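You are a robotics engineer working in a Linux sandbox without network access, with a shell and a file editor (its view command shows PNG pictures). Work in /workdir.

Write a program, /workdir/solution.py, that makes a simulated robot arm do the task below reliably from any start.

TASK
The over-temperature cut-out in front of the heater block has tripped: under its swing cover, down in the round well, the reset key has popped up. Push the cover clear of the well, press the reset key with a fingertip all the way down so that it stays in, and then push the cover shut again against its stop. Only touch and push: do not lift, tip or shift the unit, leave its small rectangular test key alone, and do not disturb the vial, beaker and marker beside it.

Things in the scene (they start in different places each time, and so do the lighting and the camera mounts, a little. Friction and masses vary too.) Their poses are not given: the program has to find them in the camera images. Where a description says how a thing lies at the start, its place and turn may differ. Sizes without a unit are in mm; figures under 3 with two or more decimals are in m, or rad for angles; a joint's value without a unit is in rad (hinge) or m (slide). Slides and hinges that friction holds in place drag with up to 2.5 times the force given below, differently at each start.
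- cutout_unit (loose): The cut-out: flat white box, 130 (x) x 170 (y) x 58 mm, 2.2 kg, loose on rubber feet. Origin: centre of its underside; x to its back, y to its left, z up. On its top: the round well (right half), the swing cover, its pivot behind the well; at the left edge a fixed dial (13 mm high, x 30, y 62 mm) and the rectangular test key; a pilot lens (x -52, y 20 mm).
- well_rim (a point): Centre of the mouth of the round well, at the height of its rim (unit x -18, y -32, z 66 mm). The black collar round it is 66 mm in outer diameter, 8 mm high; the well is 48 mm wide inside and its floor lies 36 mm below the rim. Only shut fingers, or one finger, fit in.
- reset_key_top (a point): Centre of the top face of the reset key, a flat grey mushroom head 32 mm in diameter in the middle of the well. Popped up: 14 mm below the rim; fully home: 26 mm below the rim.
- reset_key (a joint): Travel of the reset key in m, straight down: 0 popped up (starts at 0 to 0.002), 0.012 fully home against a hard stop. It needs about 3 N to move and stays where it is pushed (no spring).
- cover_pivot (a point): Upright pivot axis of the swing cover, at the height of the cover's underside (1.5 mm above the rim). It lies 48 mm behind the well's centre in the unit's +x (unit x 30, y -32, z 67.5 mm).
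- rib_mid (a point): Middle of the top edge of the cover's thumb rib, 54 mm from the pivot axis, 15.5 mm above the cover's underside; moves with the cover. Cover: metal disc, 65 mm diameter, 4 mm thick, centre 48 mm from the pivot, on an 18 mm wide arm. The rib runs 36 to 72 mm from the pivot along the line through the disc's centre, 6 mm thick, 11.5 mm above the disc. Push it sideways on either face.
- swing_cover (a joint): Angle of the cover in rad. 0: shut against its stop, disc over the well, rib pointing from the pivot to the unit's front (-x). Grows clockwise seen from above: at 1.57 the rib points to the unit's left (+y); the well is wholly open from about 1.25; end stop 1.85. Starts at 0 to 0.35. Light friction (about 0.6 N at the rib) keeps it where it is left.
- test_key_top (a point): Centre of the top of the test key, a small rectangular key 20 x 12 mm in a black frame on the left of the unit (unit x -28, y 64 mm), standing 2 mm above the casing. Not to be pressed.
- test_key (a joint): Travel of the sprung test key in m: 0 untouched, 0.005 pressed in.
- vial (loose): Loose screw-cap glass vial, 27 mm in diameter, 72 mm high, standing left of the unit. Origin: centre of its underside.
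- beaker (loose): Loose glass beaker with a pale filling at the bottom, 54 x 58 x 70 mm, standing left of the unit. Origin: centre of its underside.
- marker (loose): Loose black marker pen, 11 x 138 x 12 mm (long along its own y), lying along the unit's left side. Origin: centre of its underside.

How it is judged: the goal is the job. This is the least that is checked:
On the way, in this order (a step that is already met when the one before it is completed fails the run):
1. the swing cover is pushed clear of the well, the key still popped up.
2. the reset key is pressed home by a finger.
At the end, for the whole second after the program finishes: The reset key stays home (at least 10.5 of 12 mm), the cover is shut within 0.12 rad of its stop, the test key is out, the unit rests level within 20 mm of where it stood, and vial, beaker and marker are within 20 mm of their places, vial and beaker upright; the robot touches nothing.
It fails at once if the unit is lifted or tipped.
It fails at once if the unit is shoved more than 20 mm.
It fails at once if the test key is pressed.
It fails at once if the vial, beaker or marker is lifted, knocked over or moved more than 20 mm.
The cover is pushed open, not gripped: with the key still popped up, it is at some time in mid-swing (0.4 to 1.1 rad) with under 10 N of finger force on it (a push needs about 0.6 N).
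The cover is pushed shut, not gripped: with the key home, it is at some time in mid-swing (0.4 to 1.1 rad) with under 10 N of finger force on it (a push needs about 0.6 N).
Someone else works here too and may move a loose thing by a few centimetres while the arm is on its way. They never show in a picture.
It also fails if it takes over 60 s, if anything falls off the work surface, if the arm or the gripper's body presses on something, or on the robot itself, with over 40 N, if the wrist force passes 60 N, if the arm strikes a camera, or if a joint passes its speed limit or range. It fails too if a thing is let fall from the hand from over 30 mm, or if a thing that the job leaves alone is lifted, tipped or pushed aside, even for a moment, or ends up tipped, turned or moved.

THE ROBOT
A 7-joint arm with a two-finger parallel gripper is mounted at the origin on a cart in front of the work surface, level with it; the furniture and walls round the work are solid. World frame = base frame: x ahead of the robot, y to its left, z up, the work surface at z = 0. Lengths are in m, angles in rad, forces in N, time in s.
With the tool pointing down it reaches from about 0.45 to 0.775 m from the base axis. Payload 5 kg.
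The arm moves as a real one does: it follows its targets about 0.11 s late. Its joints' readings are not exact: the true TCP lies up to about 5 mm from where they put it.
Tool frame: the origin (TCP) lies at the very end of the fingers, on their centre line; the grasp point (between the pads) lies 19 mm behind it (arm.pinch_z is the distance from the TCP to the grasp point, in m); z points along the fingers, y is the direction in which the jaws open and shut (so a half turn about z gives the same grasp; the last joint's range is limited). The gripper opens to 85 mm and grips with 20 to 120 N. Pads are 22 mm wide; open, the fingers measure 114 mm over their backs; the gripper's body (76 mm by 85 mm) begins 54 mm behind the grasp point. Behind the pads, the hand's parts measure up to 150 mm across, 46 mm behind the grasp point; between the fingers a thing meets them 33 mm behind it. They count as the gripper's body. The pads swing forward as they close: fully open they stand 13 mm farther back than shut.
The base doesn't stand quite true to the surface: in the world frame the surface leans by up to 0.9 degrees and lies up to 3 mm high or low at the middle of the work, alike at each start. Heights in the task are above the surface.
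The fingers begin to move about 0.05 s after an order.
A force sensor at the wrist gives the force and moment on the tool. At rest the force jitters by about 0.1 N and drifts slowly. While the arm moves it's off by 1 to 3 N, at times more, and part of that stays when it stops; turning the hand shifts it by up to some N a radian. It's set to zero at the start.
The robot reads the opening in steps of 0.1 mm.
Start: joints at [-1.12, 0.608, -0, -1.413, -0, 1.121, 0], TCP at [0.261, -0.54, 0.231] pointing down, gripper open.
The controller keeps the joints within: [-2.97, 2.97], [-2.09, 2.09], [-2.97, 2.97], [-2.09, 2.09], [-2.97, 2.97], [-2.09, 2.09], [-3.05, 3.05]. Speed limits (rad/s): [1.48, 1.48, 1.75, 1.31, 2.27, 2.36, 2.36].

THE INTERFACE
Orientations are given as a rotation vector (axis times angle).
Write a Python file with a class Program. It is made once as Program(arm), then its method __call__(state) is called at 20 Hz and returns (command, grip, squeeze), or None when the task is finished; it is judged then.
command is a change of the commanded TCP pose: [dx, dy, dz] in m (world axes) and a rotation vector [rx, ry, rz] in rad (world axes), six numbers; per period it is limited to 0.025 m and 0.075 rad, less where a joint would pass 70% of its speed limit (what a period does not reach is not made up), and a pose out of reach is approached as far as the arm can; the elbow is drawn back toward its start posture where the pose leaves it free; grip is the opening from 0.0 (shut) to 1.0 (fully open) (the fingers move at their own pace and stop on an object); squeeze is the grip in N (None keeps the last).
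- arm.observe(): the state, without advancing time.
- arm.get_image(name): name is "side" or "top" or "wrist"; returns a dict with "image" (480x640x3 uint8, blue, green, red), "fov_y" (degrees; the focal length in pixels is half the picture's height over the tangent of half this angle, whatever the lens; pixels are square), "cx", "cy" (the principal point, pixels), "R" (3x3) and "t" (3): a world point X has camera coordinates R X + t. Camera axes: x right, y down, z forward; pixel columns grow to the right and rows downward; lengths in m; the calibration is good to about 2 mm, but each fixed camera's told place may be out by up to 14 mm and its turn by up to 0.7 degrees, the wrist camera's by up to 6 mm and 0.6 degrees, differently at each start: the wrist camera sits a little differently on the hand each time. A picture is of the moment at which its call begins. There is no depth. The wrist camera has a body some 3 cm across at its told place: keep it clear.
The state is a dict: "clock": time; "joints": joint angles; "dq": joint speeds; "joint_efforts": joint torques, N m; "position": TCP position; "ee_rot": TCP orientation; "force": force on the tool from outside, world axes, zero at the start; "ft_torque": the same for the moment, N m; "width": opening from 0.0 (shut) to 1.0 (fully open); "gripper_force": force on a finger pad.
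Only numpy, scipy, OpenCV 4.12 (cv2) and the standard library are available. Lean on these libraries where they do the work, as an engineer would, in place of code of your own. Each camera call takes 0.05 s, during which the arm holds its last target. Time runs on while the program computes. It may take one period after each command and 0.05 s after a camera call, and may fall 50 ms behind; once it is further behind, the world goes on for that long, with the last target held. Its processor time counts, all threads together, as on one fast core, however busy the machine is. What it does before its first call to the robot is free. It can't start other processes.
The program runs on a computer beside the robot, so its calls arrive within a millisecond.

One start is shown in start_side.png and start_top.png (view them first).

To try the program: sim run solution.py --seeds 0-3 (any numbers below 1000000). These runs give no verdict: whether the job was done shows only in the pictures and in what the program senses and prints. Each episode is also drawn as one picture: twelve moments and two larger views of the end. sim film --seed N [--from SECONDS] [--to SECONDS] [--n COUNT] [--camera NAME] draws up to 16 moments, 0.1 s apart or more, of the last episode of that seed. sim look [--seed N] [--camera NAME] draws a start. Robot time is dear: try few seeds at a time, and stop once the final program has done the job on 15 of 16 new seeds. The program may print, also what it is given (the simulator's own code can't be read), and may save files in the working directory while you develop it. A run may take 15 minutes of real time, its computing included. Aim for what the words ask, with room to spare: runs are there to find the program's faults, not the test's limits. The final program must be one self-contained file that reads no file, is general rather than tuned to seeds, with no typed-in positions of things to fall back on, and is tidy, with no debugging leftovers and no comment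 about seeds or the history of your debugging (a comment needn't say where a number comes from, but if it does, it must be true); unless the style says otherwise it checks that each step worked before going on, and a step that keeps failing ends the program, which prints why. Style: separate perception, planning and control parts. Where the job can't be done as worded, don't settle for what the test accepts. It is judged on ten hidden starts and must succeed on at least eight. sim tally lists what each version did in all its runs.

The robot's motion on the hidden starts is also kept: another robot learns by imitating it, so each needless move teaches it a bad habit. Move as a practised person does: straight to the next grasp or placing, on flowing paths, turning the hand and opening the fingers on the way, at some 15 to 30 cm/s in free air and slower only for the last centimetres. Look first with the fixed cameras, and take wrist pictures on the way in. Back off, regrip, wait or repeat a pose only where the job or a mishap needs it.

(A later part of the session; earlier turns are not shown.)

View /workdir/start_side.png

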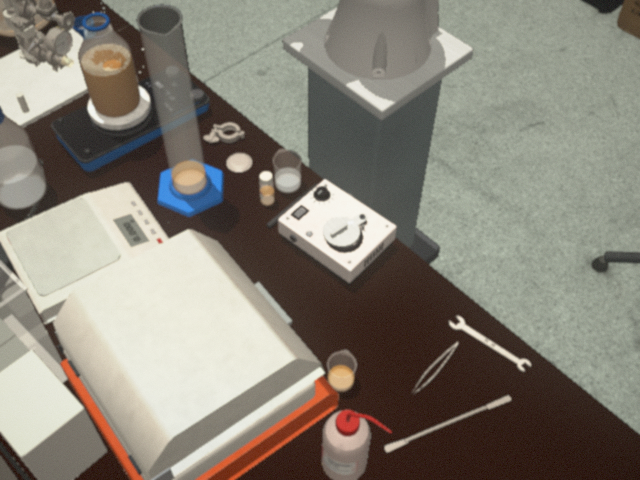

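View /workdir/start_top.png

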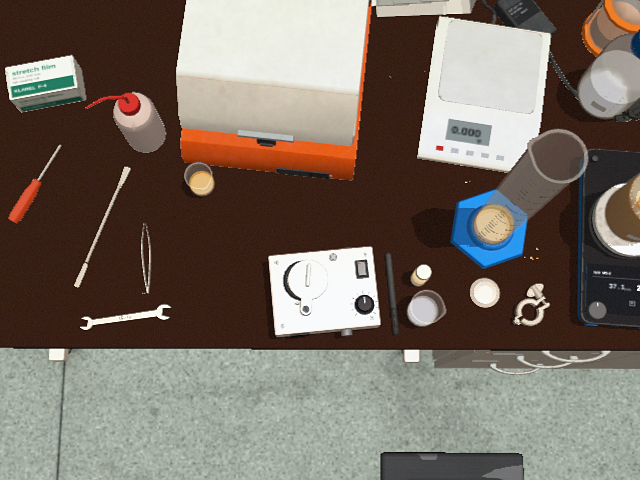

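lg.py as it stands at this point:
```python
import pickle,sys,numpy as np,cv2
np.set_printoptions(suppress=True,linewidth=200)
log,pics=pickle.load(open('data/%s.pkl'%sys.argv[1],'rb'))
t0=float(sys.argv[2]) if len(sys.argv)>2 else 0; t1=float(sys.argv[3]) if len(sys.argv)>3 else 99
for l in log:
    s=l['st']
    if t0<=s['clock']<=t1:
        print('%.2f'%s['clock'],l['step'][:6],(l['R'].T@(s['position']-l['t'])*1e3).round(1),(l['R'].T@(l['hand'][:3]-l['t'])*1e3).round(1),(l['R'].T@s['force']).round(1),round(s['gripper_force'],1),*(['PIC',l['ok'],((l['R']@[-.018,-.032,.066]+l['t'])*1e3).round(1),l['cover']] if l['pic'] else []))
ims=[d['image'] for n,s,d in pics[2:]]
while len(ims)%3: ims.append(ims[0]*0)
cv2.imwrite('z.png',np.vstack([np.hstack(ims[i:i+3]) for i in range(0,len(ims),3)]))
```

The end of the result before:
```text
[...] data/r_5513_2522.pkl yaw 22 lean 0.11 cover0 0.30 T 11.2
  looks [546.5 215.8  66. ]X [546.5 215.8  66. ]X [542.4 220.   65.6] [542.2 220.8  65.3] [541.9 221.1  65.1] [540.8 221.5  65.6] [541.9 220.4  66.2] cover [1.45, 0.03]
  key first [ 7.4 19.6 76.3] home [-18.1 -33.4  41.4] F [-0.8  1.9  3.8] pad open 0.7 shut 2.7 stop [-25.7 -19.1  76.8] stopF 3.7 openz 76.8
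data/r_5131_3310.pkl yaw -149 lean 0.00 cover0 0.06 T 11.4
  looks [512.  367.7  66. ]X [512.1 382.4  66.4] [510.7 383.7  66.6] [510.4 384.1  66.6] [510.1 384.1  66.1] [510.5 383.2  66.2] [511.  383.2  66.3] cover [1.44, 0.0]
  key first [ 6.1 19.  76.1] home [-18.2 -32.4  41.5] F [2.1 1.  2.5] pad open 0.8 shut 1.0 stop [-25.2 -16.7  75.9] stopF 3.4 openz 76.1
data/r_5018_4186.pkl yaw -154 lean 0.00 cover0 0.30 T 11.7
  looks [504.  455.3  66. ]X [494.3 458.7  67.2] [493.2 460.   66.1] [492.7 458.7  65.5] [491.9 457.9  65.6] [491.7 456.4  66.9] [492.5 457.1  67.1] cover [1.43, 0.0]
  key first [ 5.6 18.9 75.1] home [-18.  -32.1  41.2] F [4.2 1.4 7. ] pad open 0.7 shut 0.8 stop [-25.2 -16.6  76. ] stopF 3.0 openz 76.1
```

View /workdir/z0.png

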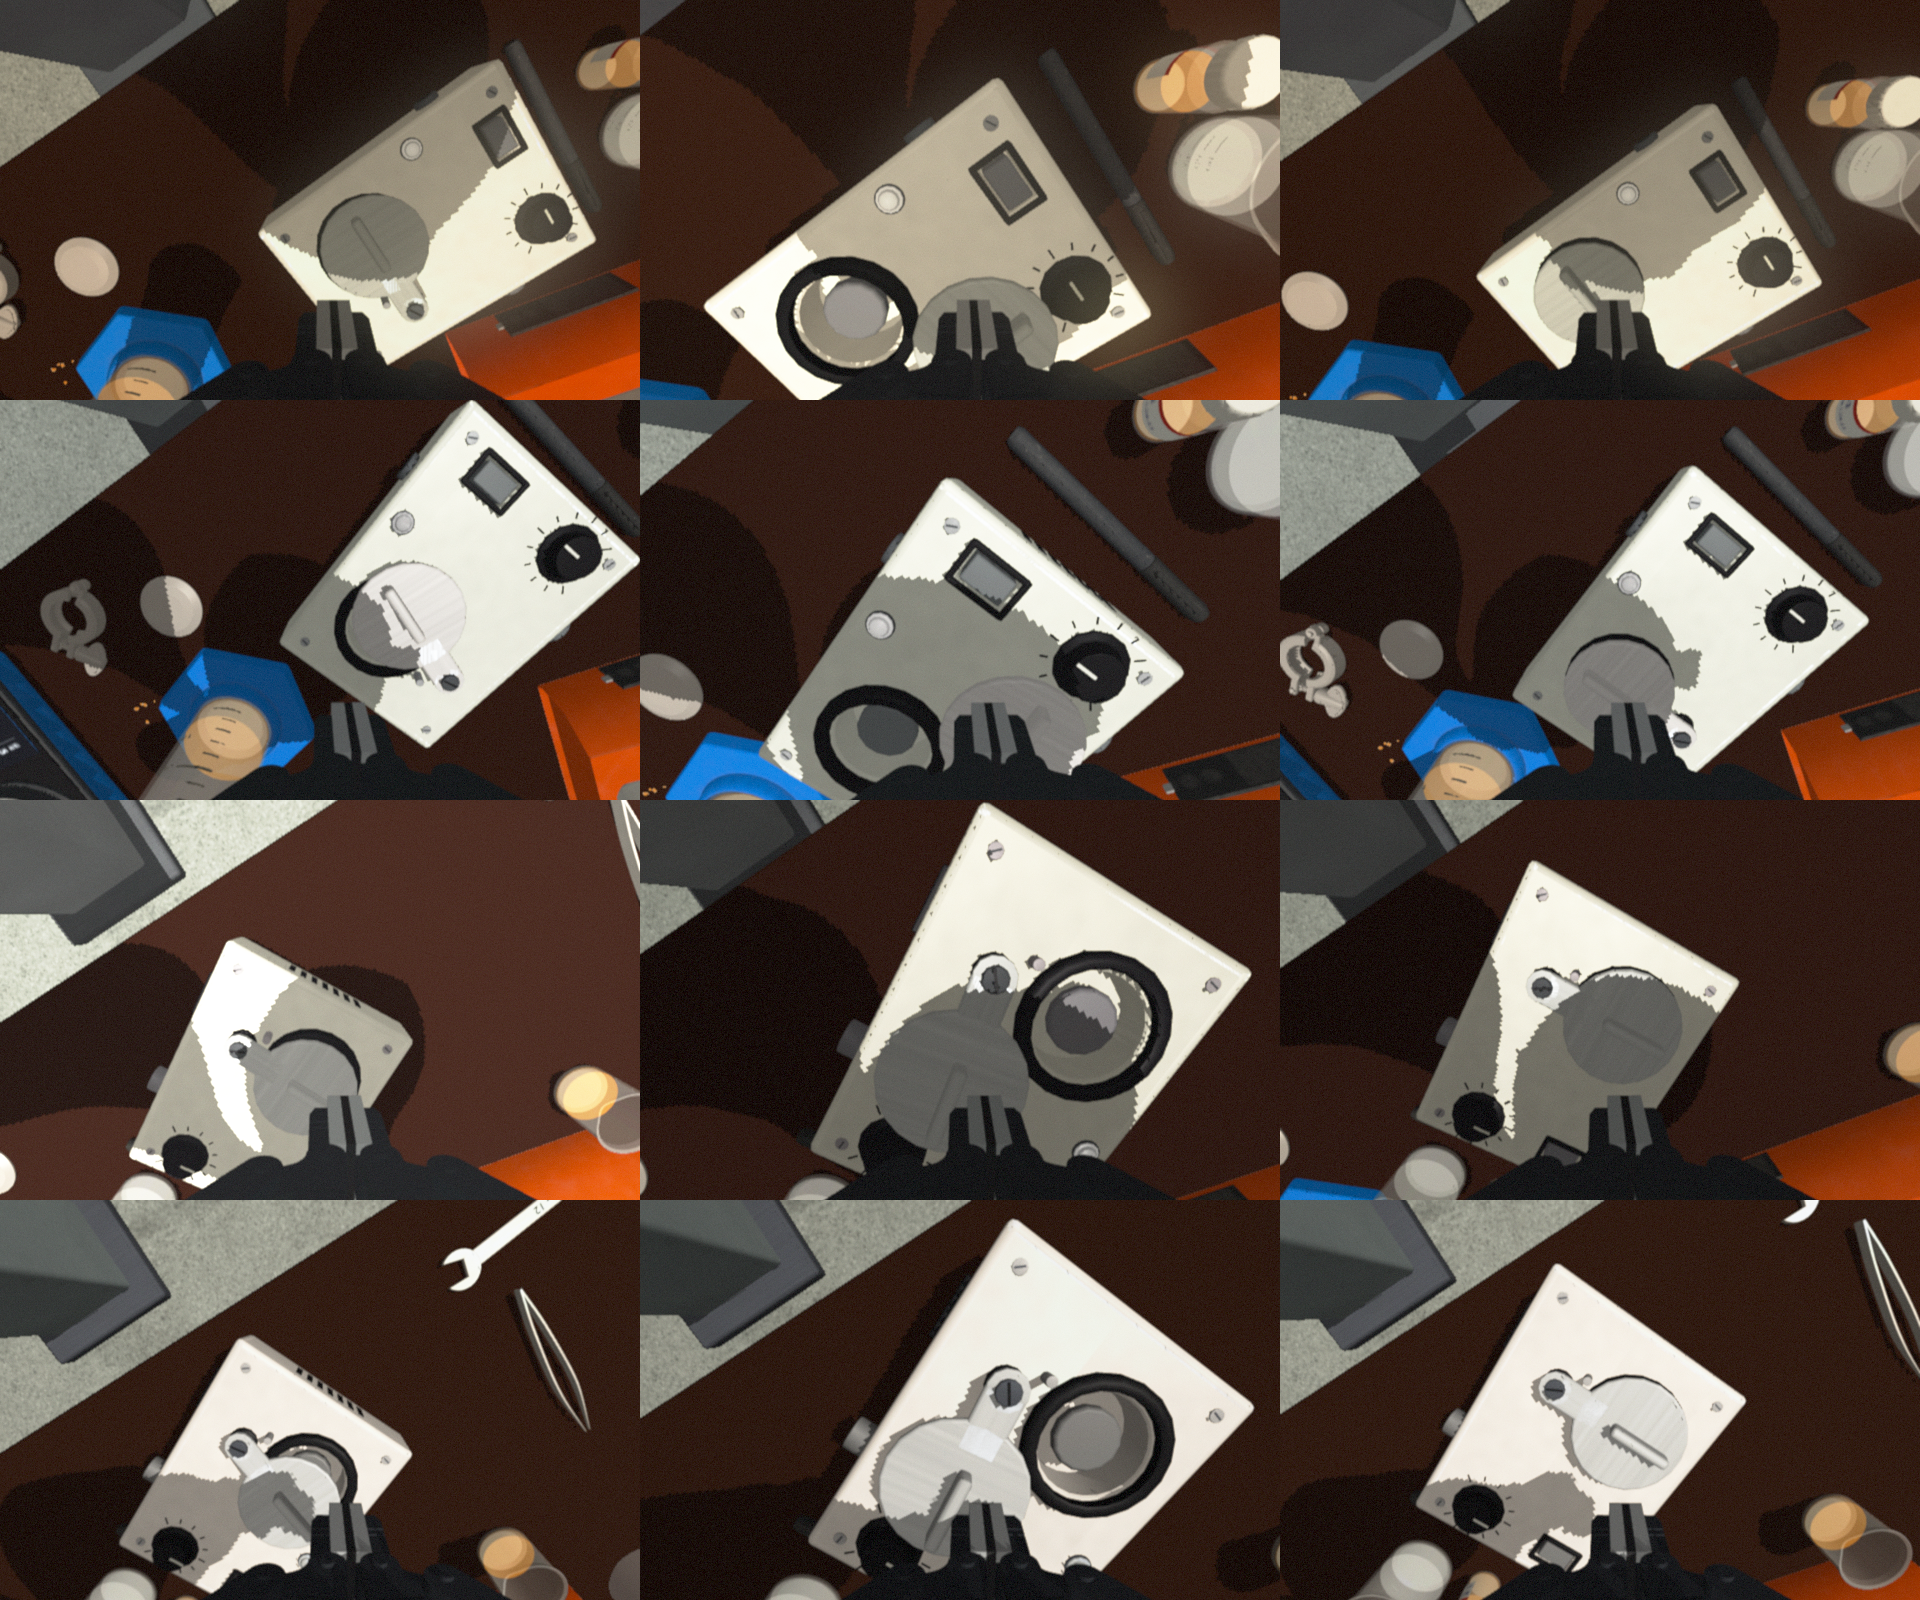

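```bash
cd /workdir; python3 lg.py r_5513_2522 2.4 | cut -c1-150; sim film --seed 0 --from 2.5 --to 11 --n 12 --camera top
```

View /workdir/z.png

```text
2.40 approa [-236.  -153.3  303.8] [-214.8 -114.4  300.1] [-3.2 -2.6 -1.2] 0.0 PIC False [546.5 215.8  66. ] 0.3
2.50 approa [-224.8 -132.4  302.1] [-205.9 -100.   298. ] [-4.  -2.6 -0.4] 0.0
2.55 approa [-220.2 -124.3  301.2] [-196.4  -86.1  295.4] [-5.  -5.3  0.5] 0.0
2.60 approa [-213.5 -113.5  299.8] [-186.2  -72.9  292.1] [-5.4 -5.4  0.2] 0.0
2.65 approa [-205.3 -100.8  297.8] [-175.3  -60.6  288.1] [-3.3 -3.5  0.8] 0.0
2.70 approa [-196.1  -87.6  295.3] [-163.4  -49.8  283.1] [-3.1 -1.2 -0.9] 0.0
2.75 approa [-186.   -74.8  292.1] [-151.   -41.5  277.2] [-1.4 -1.1 -1.2] 0.0
2.80 approa [-175.1  -62.9  288.1] [-139.3  -36.3  271. ] [-1.8 -2.2 -1.3] 0.0
2.85 approa [-163.4  -52.5  283.2] [-127.2  -33.1  264. ] [-2.3 -2.9  2. ] 0.0
2.90 approa [-151.6  -44.4  277.7] [-115.2  -31.6  256.4] [-2.1 -2.6  1.4] 0.0
2.95 approa [-137.3  -42.7  272.1] [-101.5  -34.5  248.6] [-1.3 -1.6  1.7] 0.0 PIC True [542.4 220.   65.6] 0.3
3.05 approa [-117.9  -37.1  260.2] [-88.5 -35.3 238.1] [-2.7 -3.9  1.8] 0.0
3.10 approa [-110.2  -35.8  255.1] [-76.2 -37.4 227. ] [-2.6 -1.6  3. ] 0.0
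3.15 approa [-100.1  -35.4  247.7] [-64.5 -40.4 214.9] [-2.3 -2.3  1.4] 0.0
3.20 approa [-88.5 -36.1 238.3] [-55.  -43.4 203.5] [-2.8 -3.3  1.1] 0.0
3.25 approa [-76.8 -38.  227.6] [-48.7 -45.7 194.5] [-0.7 -3.6  1.3] 0.0
3.30 approa [-65.9 -40.5 216.2] [-43.5 -47.6 185.7] [ 0.4 -4.6 -1.1] 0.0
3.35 approa [-57.4 -43.8 205.8] [-39.4 -49.9 177.2] [-1.  -5.4 -0.5] 0.0 PIC True [542.2 220.8  65.3] 0.3
3.45 approa [-46.7 -47.5 189.9] [-35.  -51.4 166.2] [-1.4 -3.7  1.2] 0.0
3.50 approa [-43.1 -48.6 184.1] [-31.8 -52.6 155.8] [-0.8 -3.   1.5] 0.0
3.55 approa [-39.1 -49.8 176.1] [-29.6 -53.4 146. ] [-0.9 -4.6  0.3] 0.0
3.60 approa [-35.4 -51.2 166.6] [-28.2 -53.9 138.2] [-1.3 -3.4 -1.1] 0.0
3.65 approa [-32.4 -52.3 156.7] [-27.2 -54.3 131.6] [-1.2 -3.6 -1.3] 0.0
3.70 approa [-30.1 -53.7 147.7] [-26.4 -54.9 125.5] [-0.8 -4.4 -0.5] 0.0 PIC True [541.9 221.1  65.1] 0.3
3.80 approa [-27.9 -54.6 134.9] [-25.8 -55.  117.9] [-1.  -4.3  0.3] 0.0
3.85 approa [-27.1 -54.7 130.5] [-25.5 -55.1 110.9] [-0.6 -4.   1.9] 0.0
3.90 approa [-26.3 -54.8 124.8] [-25.2 -55.2 104.5] [-0.9 -4.1 -0. ] 0.0
3.95 approa [-25.9 -55.  118.2] [-25.1 -55.2  99.4] [-0.8 -3.1 -0.2] 0.0
4.00 approa [-25.5 -55.1 111.5] [-25.1 -55.2  95.2] [-1.6 -2.6 -0.6] 0.0
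4.05 approa [-25.4 -55.1 105.5] [-25.  -55.2  91.2] [-0.9 -3.7 -0.4] 0.0
4.10 approa [-25.2 -55.2 100.3] [-25.  -55.2  87.4] [-1.  -4.2 -0.4] 0.0
4.15 approa [-25.1 -55.2  95.8] [-25.  -55.2  83.9] [-1.  -4.1 -0.4] 0.0
4.20 approa [-25.1 -55.2  91.6] [-25.  -55.2  80.8] [-0.8 -4.3  0.5] 0.0
4.25 approa [-25.1 -55.2  87.9] [-25.  -55.2  78.5] [-1.1 -4.4  0.5] 0.0
4.30 approa [-25.  -55.2  84.4] [-25.  -55.2  77.3] [-0.9 -3.9 -0.2] 0.0
4.35 approa [-25.1 -55.2  81.5] [-25.  -55.2  76.8] [-1.4 -4.1 -1.3] 0.0
4.40 approa [-25.1 -55.2  79.2] [-25.  -55.2  76.8] [-1.6 -3.2 -0.7] 0.0
4.45 open_c [-25.1 -55.2  77.9] [-25.  -54.7  76.8] [-0.7 -3.4 -0.8] 0.0
4.50 open_c [-25.1 -55.2  77.2] [-25.  -53.2  76.8] [-0.9 -3.8 -0.1] 0.0
4.55 open_c [-25.1 -55.   76.9] [-25.2 -50.3  76.8] [-0.7 -4.   0.1] 0.0
4.60 open_c [-25.1 -54.3  76.8] [-25.7 -46.3  76.8] [-0.8 -4.5  0.2] 0.0
4.65 open_c [-25.1 -52.6  76.8] [-26.4 -41.9  76.8] [-0.8 -4.8 -0.1] 0.0
4.70 open_c [-25.4 -49.8  76.8] [-26.9 -37.4  76.8] [-1.4 -4.9  0.5] 0.0
4.75 open_c [-25.8 -46.1  76.8] [-27.2 -32.9  76.8] [-1.7 -4.8  0.5] 0.0
4.80 open_c [-26.3 -42.   76.8] [-27.2 -28.5  76.8] [-1.7 -4.  -0.5] 0.0
4.85 open_c [-26.8 -37.6  76.8] [-26.7 -24.   76.8] [-1.4 -4.5 -0.3] 0.0
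4.90 open_c [-27.  -33.2  76.8] [-25.9 -19.6  76.8] [-1.2 -4.3  0.4] 0.0
4.95 open_c [-26.9 -28.9  76.8] [-24.7 -15.3  76.8] [-0.4 -5.2  0.5] 0.6
5.00 open_c [-26.4 -24.5  76.8] [-23.1 -11.1  76.8] [-0.5 -5.9  0.6] 0.6
5.05 open_c [-25.6 -20.1  76.8] [-21.3  -7.   76.8] [-1.  -5.5  0.4] 0.6
5.10 open_c [-24.5 -15.8  76.8] [-19.1  -3.1  76.8] [-2.  -4.6 -0.2] 0.6
5.15 open_c [-22.9 -11.6  76.8] [-16.6   0.6  76.8] [-2.9 -5.1 -0.3] 0.6
5.20 open_c [-21.1  -7.5  76.8] [-13.9   4.2  76.8] [-1.6 -6.1  0. ] 0.6
5.25 open_c [-19.   -3.6  76.8] [-11.    7.6  76.8] [-1.9 -6.5  1. ] 0.6
5.30 open_c [-16.6   0.1  76.8] [-7.8 10.8 76.8] [-0.9 -5.6  0.1] 0.6
5.35 open_c [-13.9   3.7  76.8] [-4.4 13.7 76.8] [-1.5 -5.1  1.4] 0.7
5.40 open_c [-11.    7.1  76.8] [-0.8 16.3 76.8] [-2.1 -4.5 -0.5] 0.7
5.45 open_c [-7.9 10.2 76.8] [ 2.9 18.5 76.8] [-2.3 -5.1  1. ] 0.7
5.50 open_c [-4.5 13.1 76.8] [ 5.8 20.1 76.8] [-2.8 -5.2  0.7] 0.6
5.55 open_c [-1.  15.7 76.8] [ 7.5 20.9 76.8] [-1.6 -4.2  1.6] 0.6
5.60 open_c [ 2.3 17.9 76.8] [ 8.1 21.2 76.8] [-1.6 -4.1  1. ] 0.6
5.65 open_c [ 4.9 19.4 76.8] [ 8.2 21.2 76.8] [-1.7 -4.1  0.9] 0.6
5.70 press_ [ 7.4 19.6 76.3] [ 8.7 19.8 76.4] [-1.4 -4.7  0.7] 0.5 PIC True [540.8 221.5  65.6] 1.4549999999999998
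5.80 press_ [ 8.7 20.3 76.3] [ 7.5 17.5 76.6] [-1.5 -4.4  0.4] 0.5
5.85 press_ [ 8.7 20.1 76.3] [ 5.3 13.1 76.9] [-1.2 -3.4  0.1] 0.4
5.90 press_ [ 8.1 19.1 76.3] [ 2.3  7.1 77.4] [-0.8 -3.   0.4] 0.0
5.95 press_ [ 6.9 16.6 76.6] [-1.1  0.5 78. ] [ 0.6 -2.4  0.5] 0.0
6.00 press_ [ 4.9 12.4 76.9] [-4.5 -6.2 78.5] [ 0.7 -1.9  0.7] 0.0
6.05 press_ [ 2.1  6.9 77.4] [ -7.8 -12.9  79.1] [-0.7 -2.8  0.2] 0.0
6.10 press_ [-1.   0.7 77.9] [-11.2 -19.5  79.6] [-0.3 -2.8  0.6] 0.0
6.15 press_ [-4.2 -5.9 78.5] [-14.3 -25.6  79.7] [-1.2 -2.9  0.9] 0.0
6.20 press_ [ -7.5 -12.5  79. ] [-16.6 -30.2  78.6] [-1.3 -3.8  0.7] 0.0
6.25 press_ [-10.8 -18.9  79.4] [-17.8 -32.6  76. ] [-2.4 -4.2  1. ] 0.0
6.30 press_ [-13.6 -24.6  79.1] [-18.2 -33.3  72. ] [-3.  -5.3  1.3] 0.0
6.35 press_ [-15.7 -28.8  77.9] [-18.2 -33.4  67.6] [-2.2 -5.1  1.9] 0.0
6.40 press_ [-17.  -31.4  75.3] [-18.2 -33.4  63.2] [-1.8 -4.7  0.6] 0.0
6.45 press_ [-17.6 -32.6  71.8] [-18.2 -33.4  59.5] [-1.2 -3.9  0.5] 0.0
6.50 press_ [-17.9 -33.1  67.8] [-18.2 -33.4  56.6] [-2.5 -3.7 -0.2] 0.0
6.55 press_ [-18.1 -33.3  63.7] [-18.2 -33.4  54.6] [-2.5 -4.  -0.5] 0.0
6.60 press_ [-18.2 -33.4  60.2] [-18.2 -33.4  53. ] [-1.6 -3.9 -0.6] 0.0
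6.65 press_ [-18.3 -33.4  57.3] [-18.2 -33.4  51.5] [-0.6 -3.9 -0.5] 0.0
6.70 press_ [-18.3 -33.4  55.1] [-18.2 -33.4  50. ] [-0.1 -3.8  0.2] 0.0
6.75 press_ [-18.3 -33.4  53.3] [-18.2 -33.4  48.5] [-1.1 -3.6  0.2] 0.0
6.80 press_ [-18.2 -33.4  51.8] [-18.2 -33.4  47. ] [-2.4 -3.3  4.2] 2.1
6.85 press_ [-18.2 -33.4  50.2] [-18.2 -33.4  45.5] [-1.7 -3.5  4.7] 2.1
6.90 press_ [-18.2 -33.4  48.7] [-18.2 -33.4  44.1] [-2.5 -3.   5.5] 2.1
6.95 press_ [-18.2 -33.4  47.2] [-18.2 -33.4  43. ] [-2.6 -3.1  4.9] 2.1
7.00 press_ [-18.2 -33.4  45.8] [-18.2 -33.4  42.1] [-2.4 -2.9  4.3] 2.1
7.05 press_ [-18.2 -33.4  44.4] [-18.2 -33.4  41.5] [-2.5 -3.5  4.4] 2.1
7.10 press_ [-18.2 -33.4  43.3] [-18.2 -33.4  41. ] [-2.2 -2.8  4.4] 2.0
7.15 press_ [-18.2 -33.4  42.4] [-18.2 -33.4  40.5] [-2.1 -2.8  4.6] 2.0
7.20 press_ [-18.2 -33.4  41.8] [-18.2 -33.4  40. ] [-2.9 -2.3 10.1] 5.0
7.25 press_ [-18.1 -33.4  41.4] [-18.1 -33.3  42.1] [-5.6 -1.8 22. ] 11.1
7.30 shut_c [-18.1 -33.3  41.2] [-18.1 -33.3  42.9] [-7.7 -1.8 29.8] 15.1
7.35 shut_c [-18.1 -33.3  41.6] [-18.1 -33.3  45.4] [-5.3 -3.2 13.7] 6.7
7.40 shut_c [-18.2 -33.4  42.2] [-18.1 -33.3  50.4] [-2.3 -3.8  0.9] 0.6
7.45 shut_c [-18.2 -33.3  43.6] [-18.1 -33.4  57.1] [-1.  -3.2 -1.5] 0.0
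7.50 shut_c [-18.3 -33.3  46.5] [-18.2 -33.4  64.6] [-1.  -3.2 -1.3] 0.0
7.55 shut_c [-18.3 -33.4  51.2] [-18.2 -33.4  72.1] [-0.3 -3.4 -1.5] 0.0
7.60 shut_c [-18.3 -33.4  57.4] [-17.9 -33.2  79.3] [-0.8 -3.3 -1.3] 0.0
7.65 shut_c [-18.2 -33.4  64.4] [-16.6 -32.   85.1] [-2.1 -3.8 -0.4] 0.0
7.70 shut_c [-18.  -33.3  71.5] [-13.6 -29.4  88.8] [-1.4 -3.3 -0.4] 0.0
7.75 shut_c [-17.3 -32.8  78.2] [ -9.  -25.3  90.5] [-2.7 -3.9  1.7] 0.0
7.80 shut_c [-15.6 -31.4  83.6] [ -3.5 -20.5  91.1] [-1.9 -4.2  1.8] 0.0
7.85 shut_c [-12.5 -28.8  87.4] [  2.2 -15.6  91.5] [-1.4 -4.7  1.9] 0.0
7.90 shut_c [ -8.3 -25.1  89.5] [  7.8 -10.7  91.9] [-1.3 -3.3  1.7] 0.0
7.95 shut_c [ -3.3 -20.7  90.7] [13.4 -5.8 92.3] [-1.9 -3.3  1.1] 0.0
8.00 shut_c [  2.1 -15.9  91.4] [19.1 -0.8 92.8] [-2.3 -3.7  0.3] 0.0
8.05 shut_c [  7.6 -11.1  91.8] [24.7  4.1 93.2] [-1.3 -3.  -0.8] 0.0
8.10 shut_c [13.2 -6.2 92.3] [30.3  9.  93.6] [-1.  -3.6  0.7] 0.0
8.15 shut_c [18.8 -1.2 92.7] [36.  13.9 94. ] [-2.6 -4.   0. ] 0.0
8.20 shut_c [24.4  3.7 93.1] [41.4 18.6 94.2] [-2.  -2.7  0.6] 0.0
8.25 shut_c [30.1  8.6 93.6] [45.7 22.4 93.5] [-1.1 -4.4  0.2] 0.0
8.30 shut_c [35.6 13.4 93.9] [48.3 24.7 91.2] [-0.3 -4.   0.7] 0.0
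8.35 shut_c [40.6 17.9 93.8] [49.2 25.5 87.5] [-1.5 -3.7  1.5] 0.0
8.40 shut_c [44.6 21.4 92.8] [49.2 25.6 83.4] [-0.1 -2.7  2.3] 0.0
8.45 shut_c [47.2 23.7 90.5] [48.2 25.5 79.8] [-0.8 -2.4  1.4] 0.0
8.50 shut_c [48.4 24.9 87.2] [45.8 25.3 77.7] [-0.  -2.8  0.4] 0.0
8.55 shut_c [48.4 25.3 83.7] [42.2 25.1 76.9] [-0.  -3.5 -0.5] 0.0
8.60 shut_c [47.3 25.3 80.6] [37.9 25.1 76.7] [ 0.  -4.2 -1.3] 0.0
8.65 shut_c [45.  25.2 78.5] [33.4 25.2 76.7] [-0.8 -4.9 -1.3] 0.0
8.70 shut_c [41.7 25.2 77.4] [28.9 25.2 76.7] [-0.9 -4.3 -0. ] 0.0
8.75 shut_c [37.8 25.2 77. ] [24.4 24.9 76.7] [ 1.7 -4.2  2.1] 1.0
8.80 shut_c [33.7 25.1 76.9] [20.  24.2 76.7] [ 1.2 -5.6  2.2] 1.3
8.85 shut_c [29.4 24.9 76.9] [15.6 23.2 76.7] [ 0.3 -5.3  2.4] 1.5
8.90 shut_c [25.  24.5 76.9] [11.4 21.8 76.7] [ 0.9 -6.8  3.1] 1.7
8.95 shut_c [20.6 23.8 76.9] [ 7.2 20.1 76.7] [-0.5 -6.3  3.3] 1.9
9.00 shut_c [16.3 22.8 77. ] [ 3.1 18.2 76.7] [ 1.  -6.6  4.8] 2.0
9.05 shut_c [12.1 21.5 77. ] [-0.8 16.1 76.7] [ 0.6 -6.3  4.3] 2.0
9.10 shut_c [ 8.  19.9 77. ] [-4.5 13.6 76.7] [ 1.3 -5.8  4. ] 2.1
9.15 shut_c [ 3.9 18.  77. ] [-8.  10.8 76.7] [ 2.6 -5.6  4.7] 2.1
9.20 shut_c [ 0.  15.9 77. ] [-11.3   7.7  76.7] [ 2.  -6.2  4. ] 2.1
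9.25 shut_c [-3.6 13.4 77. ] [-14.2   4.4  76.7] [ 2.2 -5.2  4.5] 2.1
9.30 shut_c [-7.1 10.7 77. ] [-16.8   1.1  76.7] [ 3.1 -5.7  3.3] 2.7
9.35 shut_c [-10.3   7.7  77. ] [-18.9  -2.1  76.7] [ 2.3 -4.   1.4] 1.6
9.40 shut_c [-13.4   4.6  76.9] [-20.5  -4.8  76.7] [-0.3 -3.   1.5] 1.0
9.45 shut_c [-16.1   1.4  76.9] [-21.6  -6.9  76.7] [ 0.4 -3.1  0.9] 0.7
9.50 shut_c [-18.2  -1.6  76.8] [-22.4  -8.7  76.7] [-0.2 -2.9  0.1] 0.6
9.55 shut_c [-19.9  -4.2  76.8] [-23.  -10.   76.7] [ 0.1 -3.2 -0.3] 0.6
9.60 shut_c [-21.1  -6.4  76.8] [-23.4 -11.1  76.7] [ 0.4 -3.9  1.1] 0.5
9.65 shut_c [-22.   -8.2  76.8] [-23.7 -11.9  76.7] [ 0.  -3.8  0.3] 0.5
9.70 shut_c [-22.6  -9.6  76.8] [-23.9 -12.6  76.7] [ 0.2 -3.1  0. ] 0.5
9.75 shut_c [-23.1 -10.8  76.8] [-24.1 -13.2  76.7] [-0.2 -3.3  0.1] 0.5
9.80 shut_c [-23.5 -11.7  76.8] [-24.3 -13.7  76.7] [ 0.  -2.8  0.3] 0.5
9.85 shut_c [-23.7 -12.4  76.8] [-24.5 -14.2  76.7] [ 0.1 -2.8  0.6] 0.5
9.90 shut_c [-24.  -13.   76.8] [-24.6 -14.6  76.7] [-0.3 -2.5  0.2] 0.5
9.95 shut_c [-24.2 -13.5  76.8] [-24.8 -15.1  76.7] [-0.1 -2.6  0.4] 0.5
10.00 shut_c [-24.3 -14.   76.8] [-24.9 -15.6  76.7] [-0.1 -2.6  0.1] 0.5
10.05 shut_c [-24.5 -14.5  76.8] [-25.1 -16.1  76.7] [-0.2 -2.2  0.1] 0.5
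10.10 shut_c [-24.7 -15.   76.8] [-25.2 -16.5  76.7] [ 0.1 -2.6  0.4] 0.5
10.15 shut_c [-24.8 -15.5  76.8] [-25.3 -17.   76.7] [ 0.3 -2.2  0.1] 0.5
10.20 shut_c [-25.  -15.9  76.8] [-25.5 -17.5  76.7] [-0.1 -2.4  0.1] 0.5
10.25 shut_c [-25.1 -16.4  76.8] [-25.6 -18.   76.7] [-0.3 -2.4  0.2] 0.5
10.30 shut_c [-25.2 -16.9  76.8] [-25.7 -18.5  76.7] [-0.1 -2.9  0.3] 0.5
10.35 shut_c [-25.4 -17.4  76.8] [-25.8 -19.   76.7] [-0.2 -2.9  0.1] 0.5
10.40 shut_c [-25.5 -17.9  76.8] [-25.9 -19.4  76.7] [-0.2 -2.3  0.2] 0.5
10.45 shut_c [-25.6 -18.4  76.8] [-26.1 -19.9  76.7] [-0.1 -2.2 -0.1] 0.5
10.50 shut_c [-25.7 -18.8  76.8] [-26.2 -20.4  76.7] [ 0.9 -0.4  0.2] 1.5
10.55 shut_c [-25.7 -19.1  76.8] [-25.5 -18.4  76.8] [ 1.5  1.9 -0.1] 2.7
10.60 withdr [-25.7 -19.3  76.8] [-25.5 -18.1  77.1] [ 1.7  3.2 -0.2] 3.7
10.65 withdr [-25.6 -19.   76.8] [-25.5 -17.1  78.5] [ 0.6  0.5 -0.1] 2.2
10.70 withdr [-25.5 -18.4  77. ] [-25.5 -15.8  82.5] [ 0.1 -2.5 -0.6] 0.7
10.75 withdr [-25.6 -17.9  77.6] [-25.5 -14.8  89.4] [-1.5 -4.2 -0.6] 0.0
10.80 withdr [-25.7 -17.   79.7] [-25.5 -14.5  98.4] [-2.2 -4.3 -1.6] 0.0
10.85 withdr [-25.7 -16.   83.9] [-25.4 -14.5 108.1] [-2.  -3.9 -2.6] 0.0
10.90 withdr [-25.7 -15.2  90.4] [-25.4 -14.5 117.7] [-0.5 -4.4 -1.8] 0.0
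10.95 withdr [-25.6 -14.7  98.6] [-25.4 -14.5 126.1] [-0.3 -4.7 -0.8] 0.0
11.00 withdr [-25.4 -14.6 107.7] [-25.4 -14.5 131.8] [-1.  -3.9 -0.4] 0.0
11.05 withdr [-25.3 -14.5 116.6] [-25.4 -14.5 134.4] [ 0.6 -3.9  1.4] 0.0
11.10 withdr [-25.2 -14.5 124.2] [-25.4 -14.5 135. ] [-1.5 -4.7  1.5] 0.0
11.15 job [-25.8 -12.9 129.1] [-26.1 -12.9 134.4] [-1.7 -3.2  1.7] 0.0 PIC True [541.9 220.4  66.2] 0.03
picture: /workdir/pics/part_0_0.png
```

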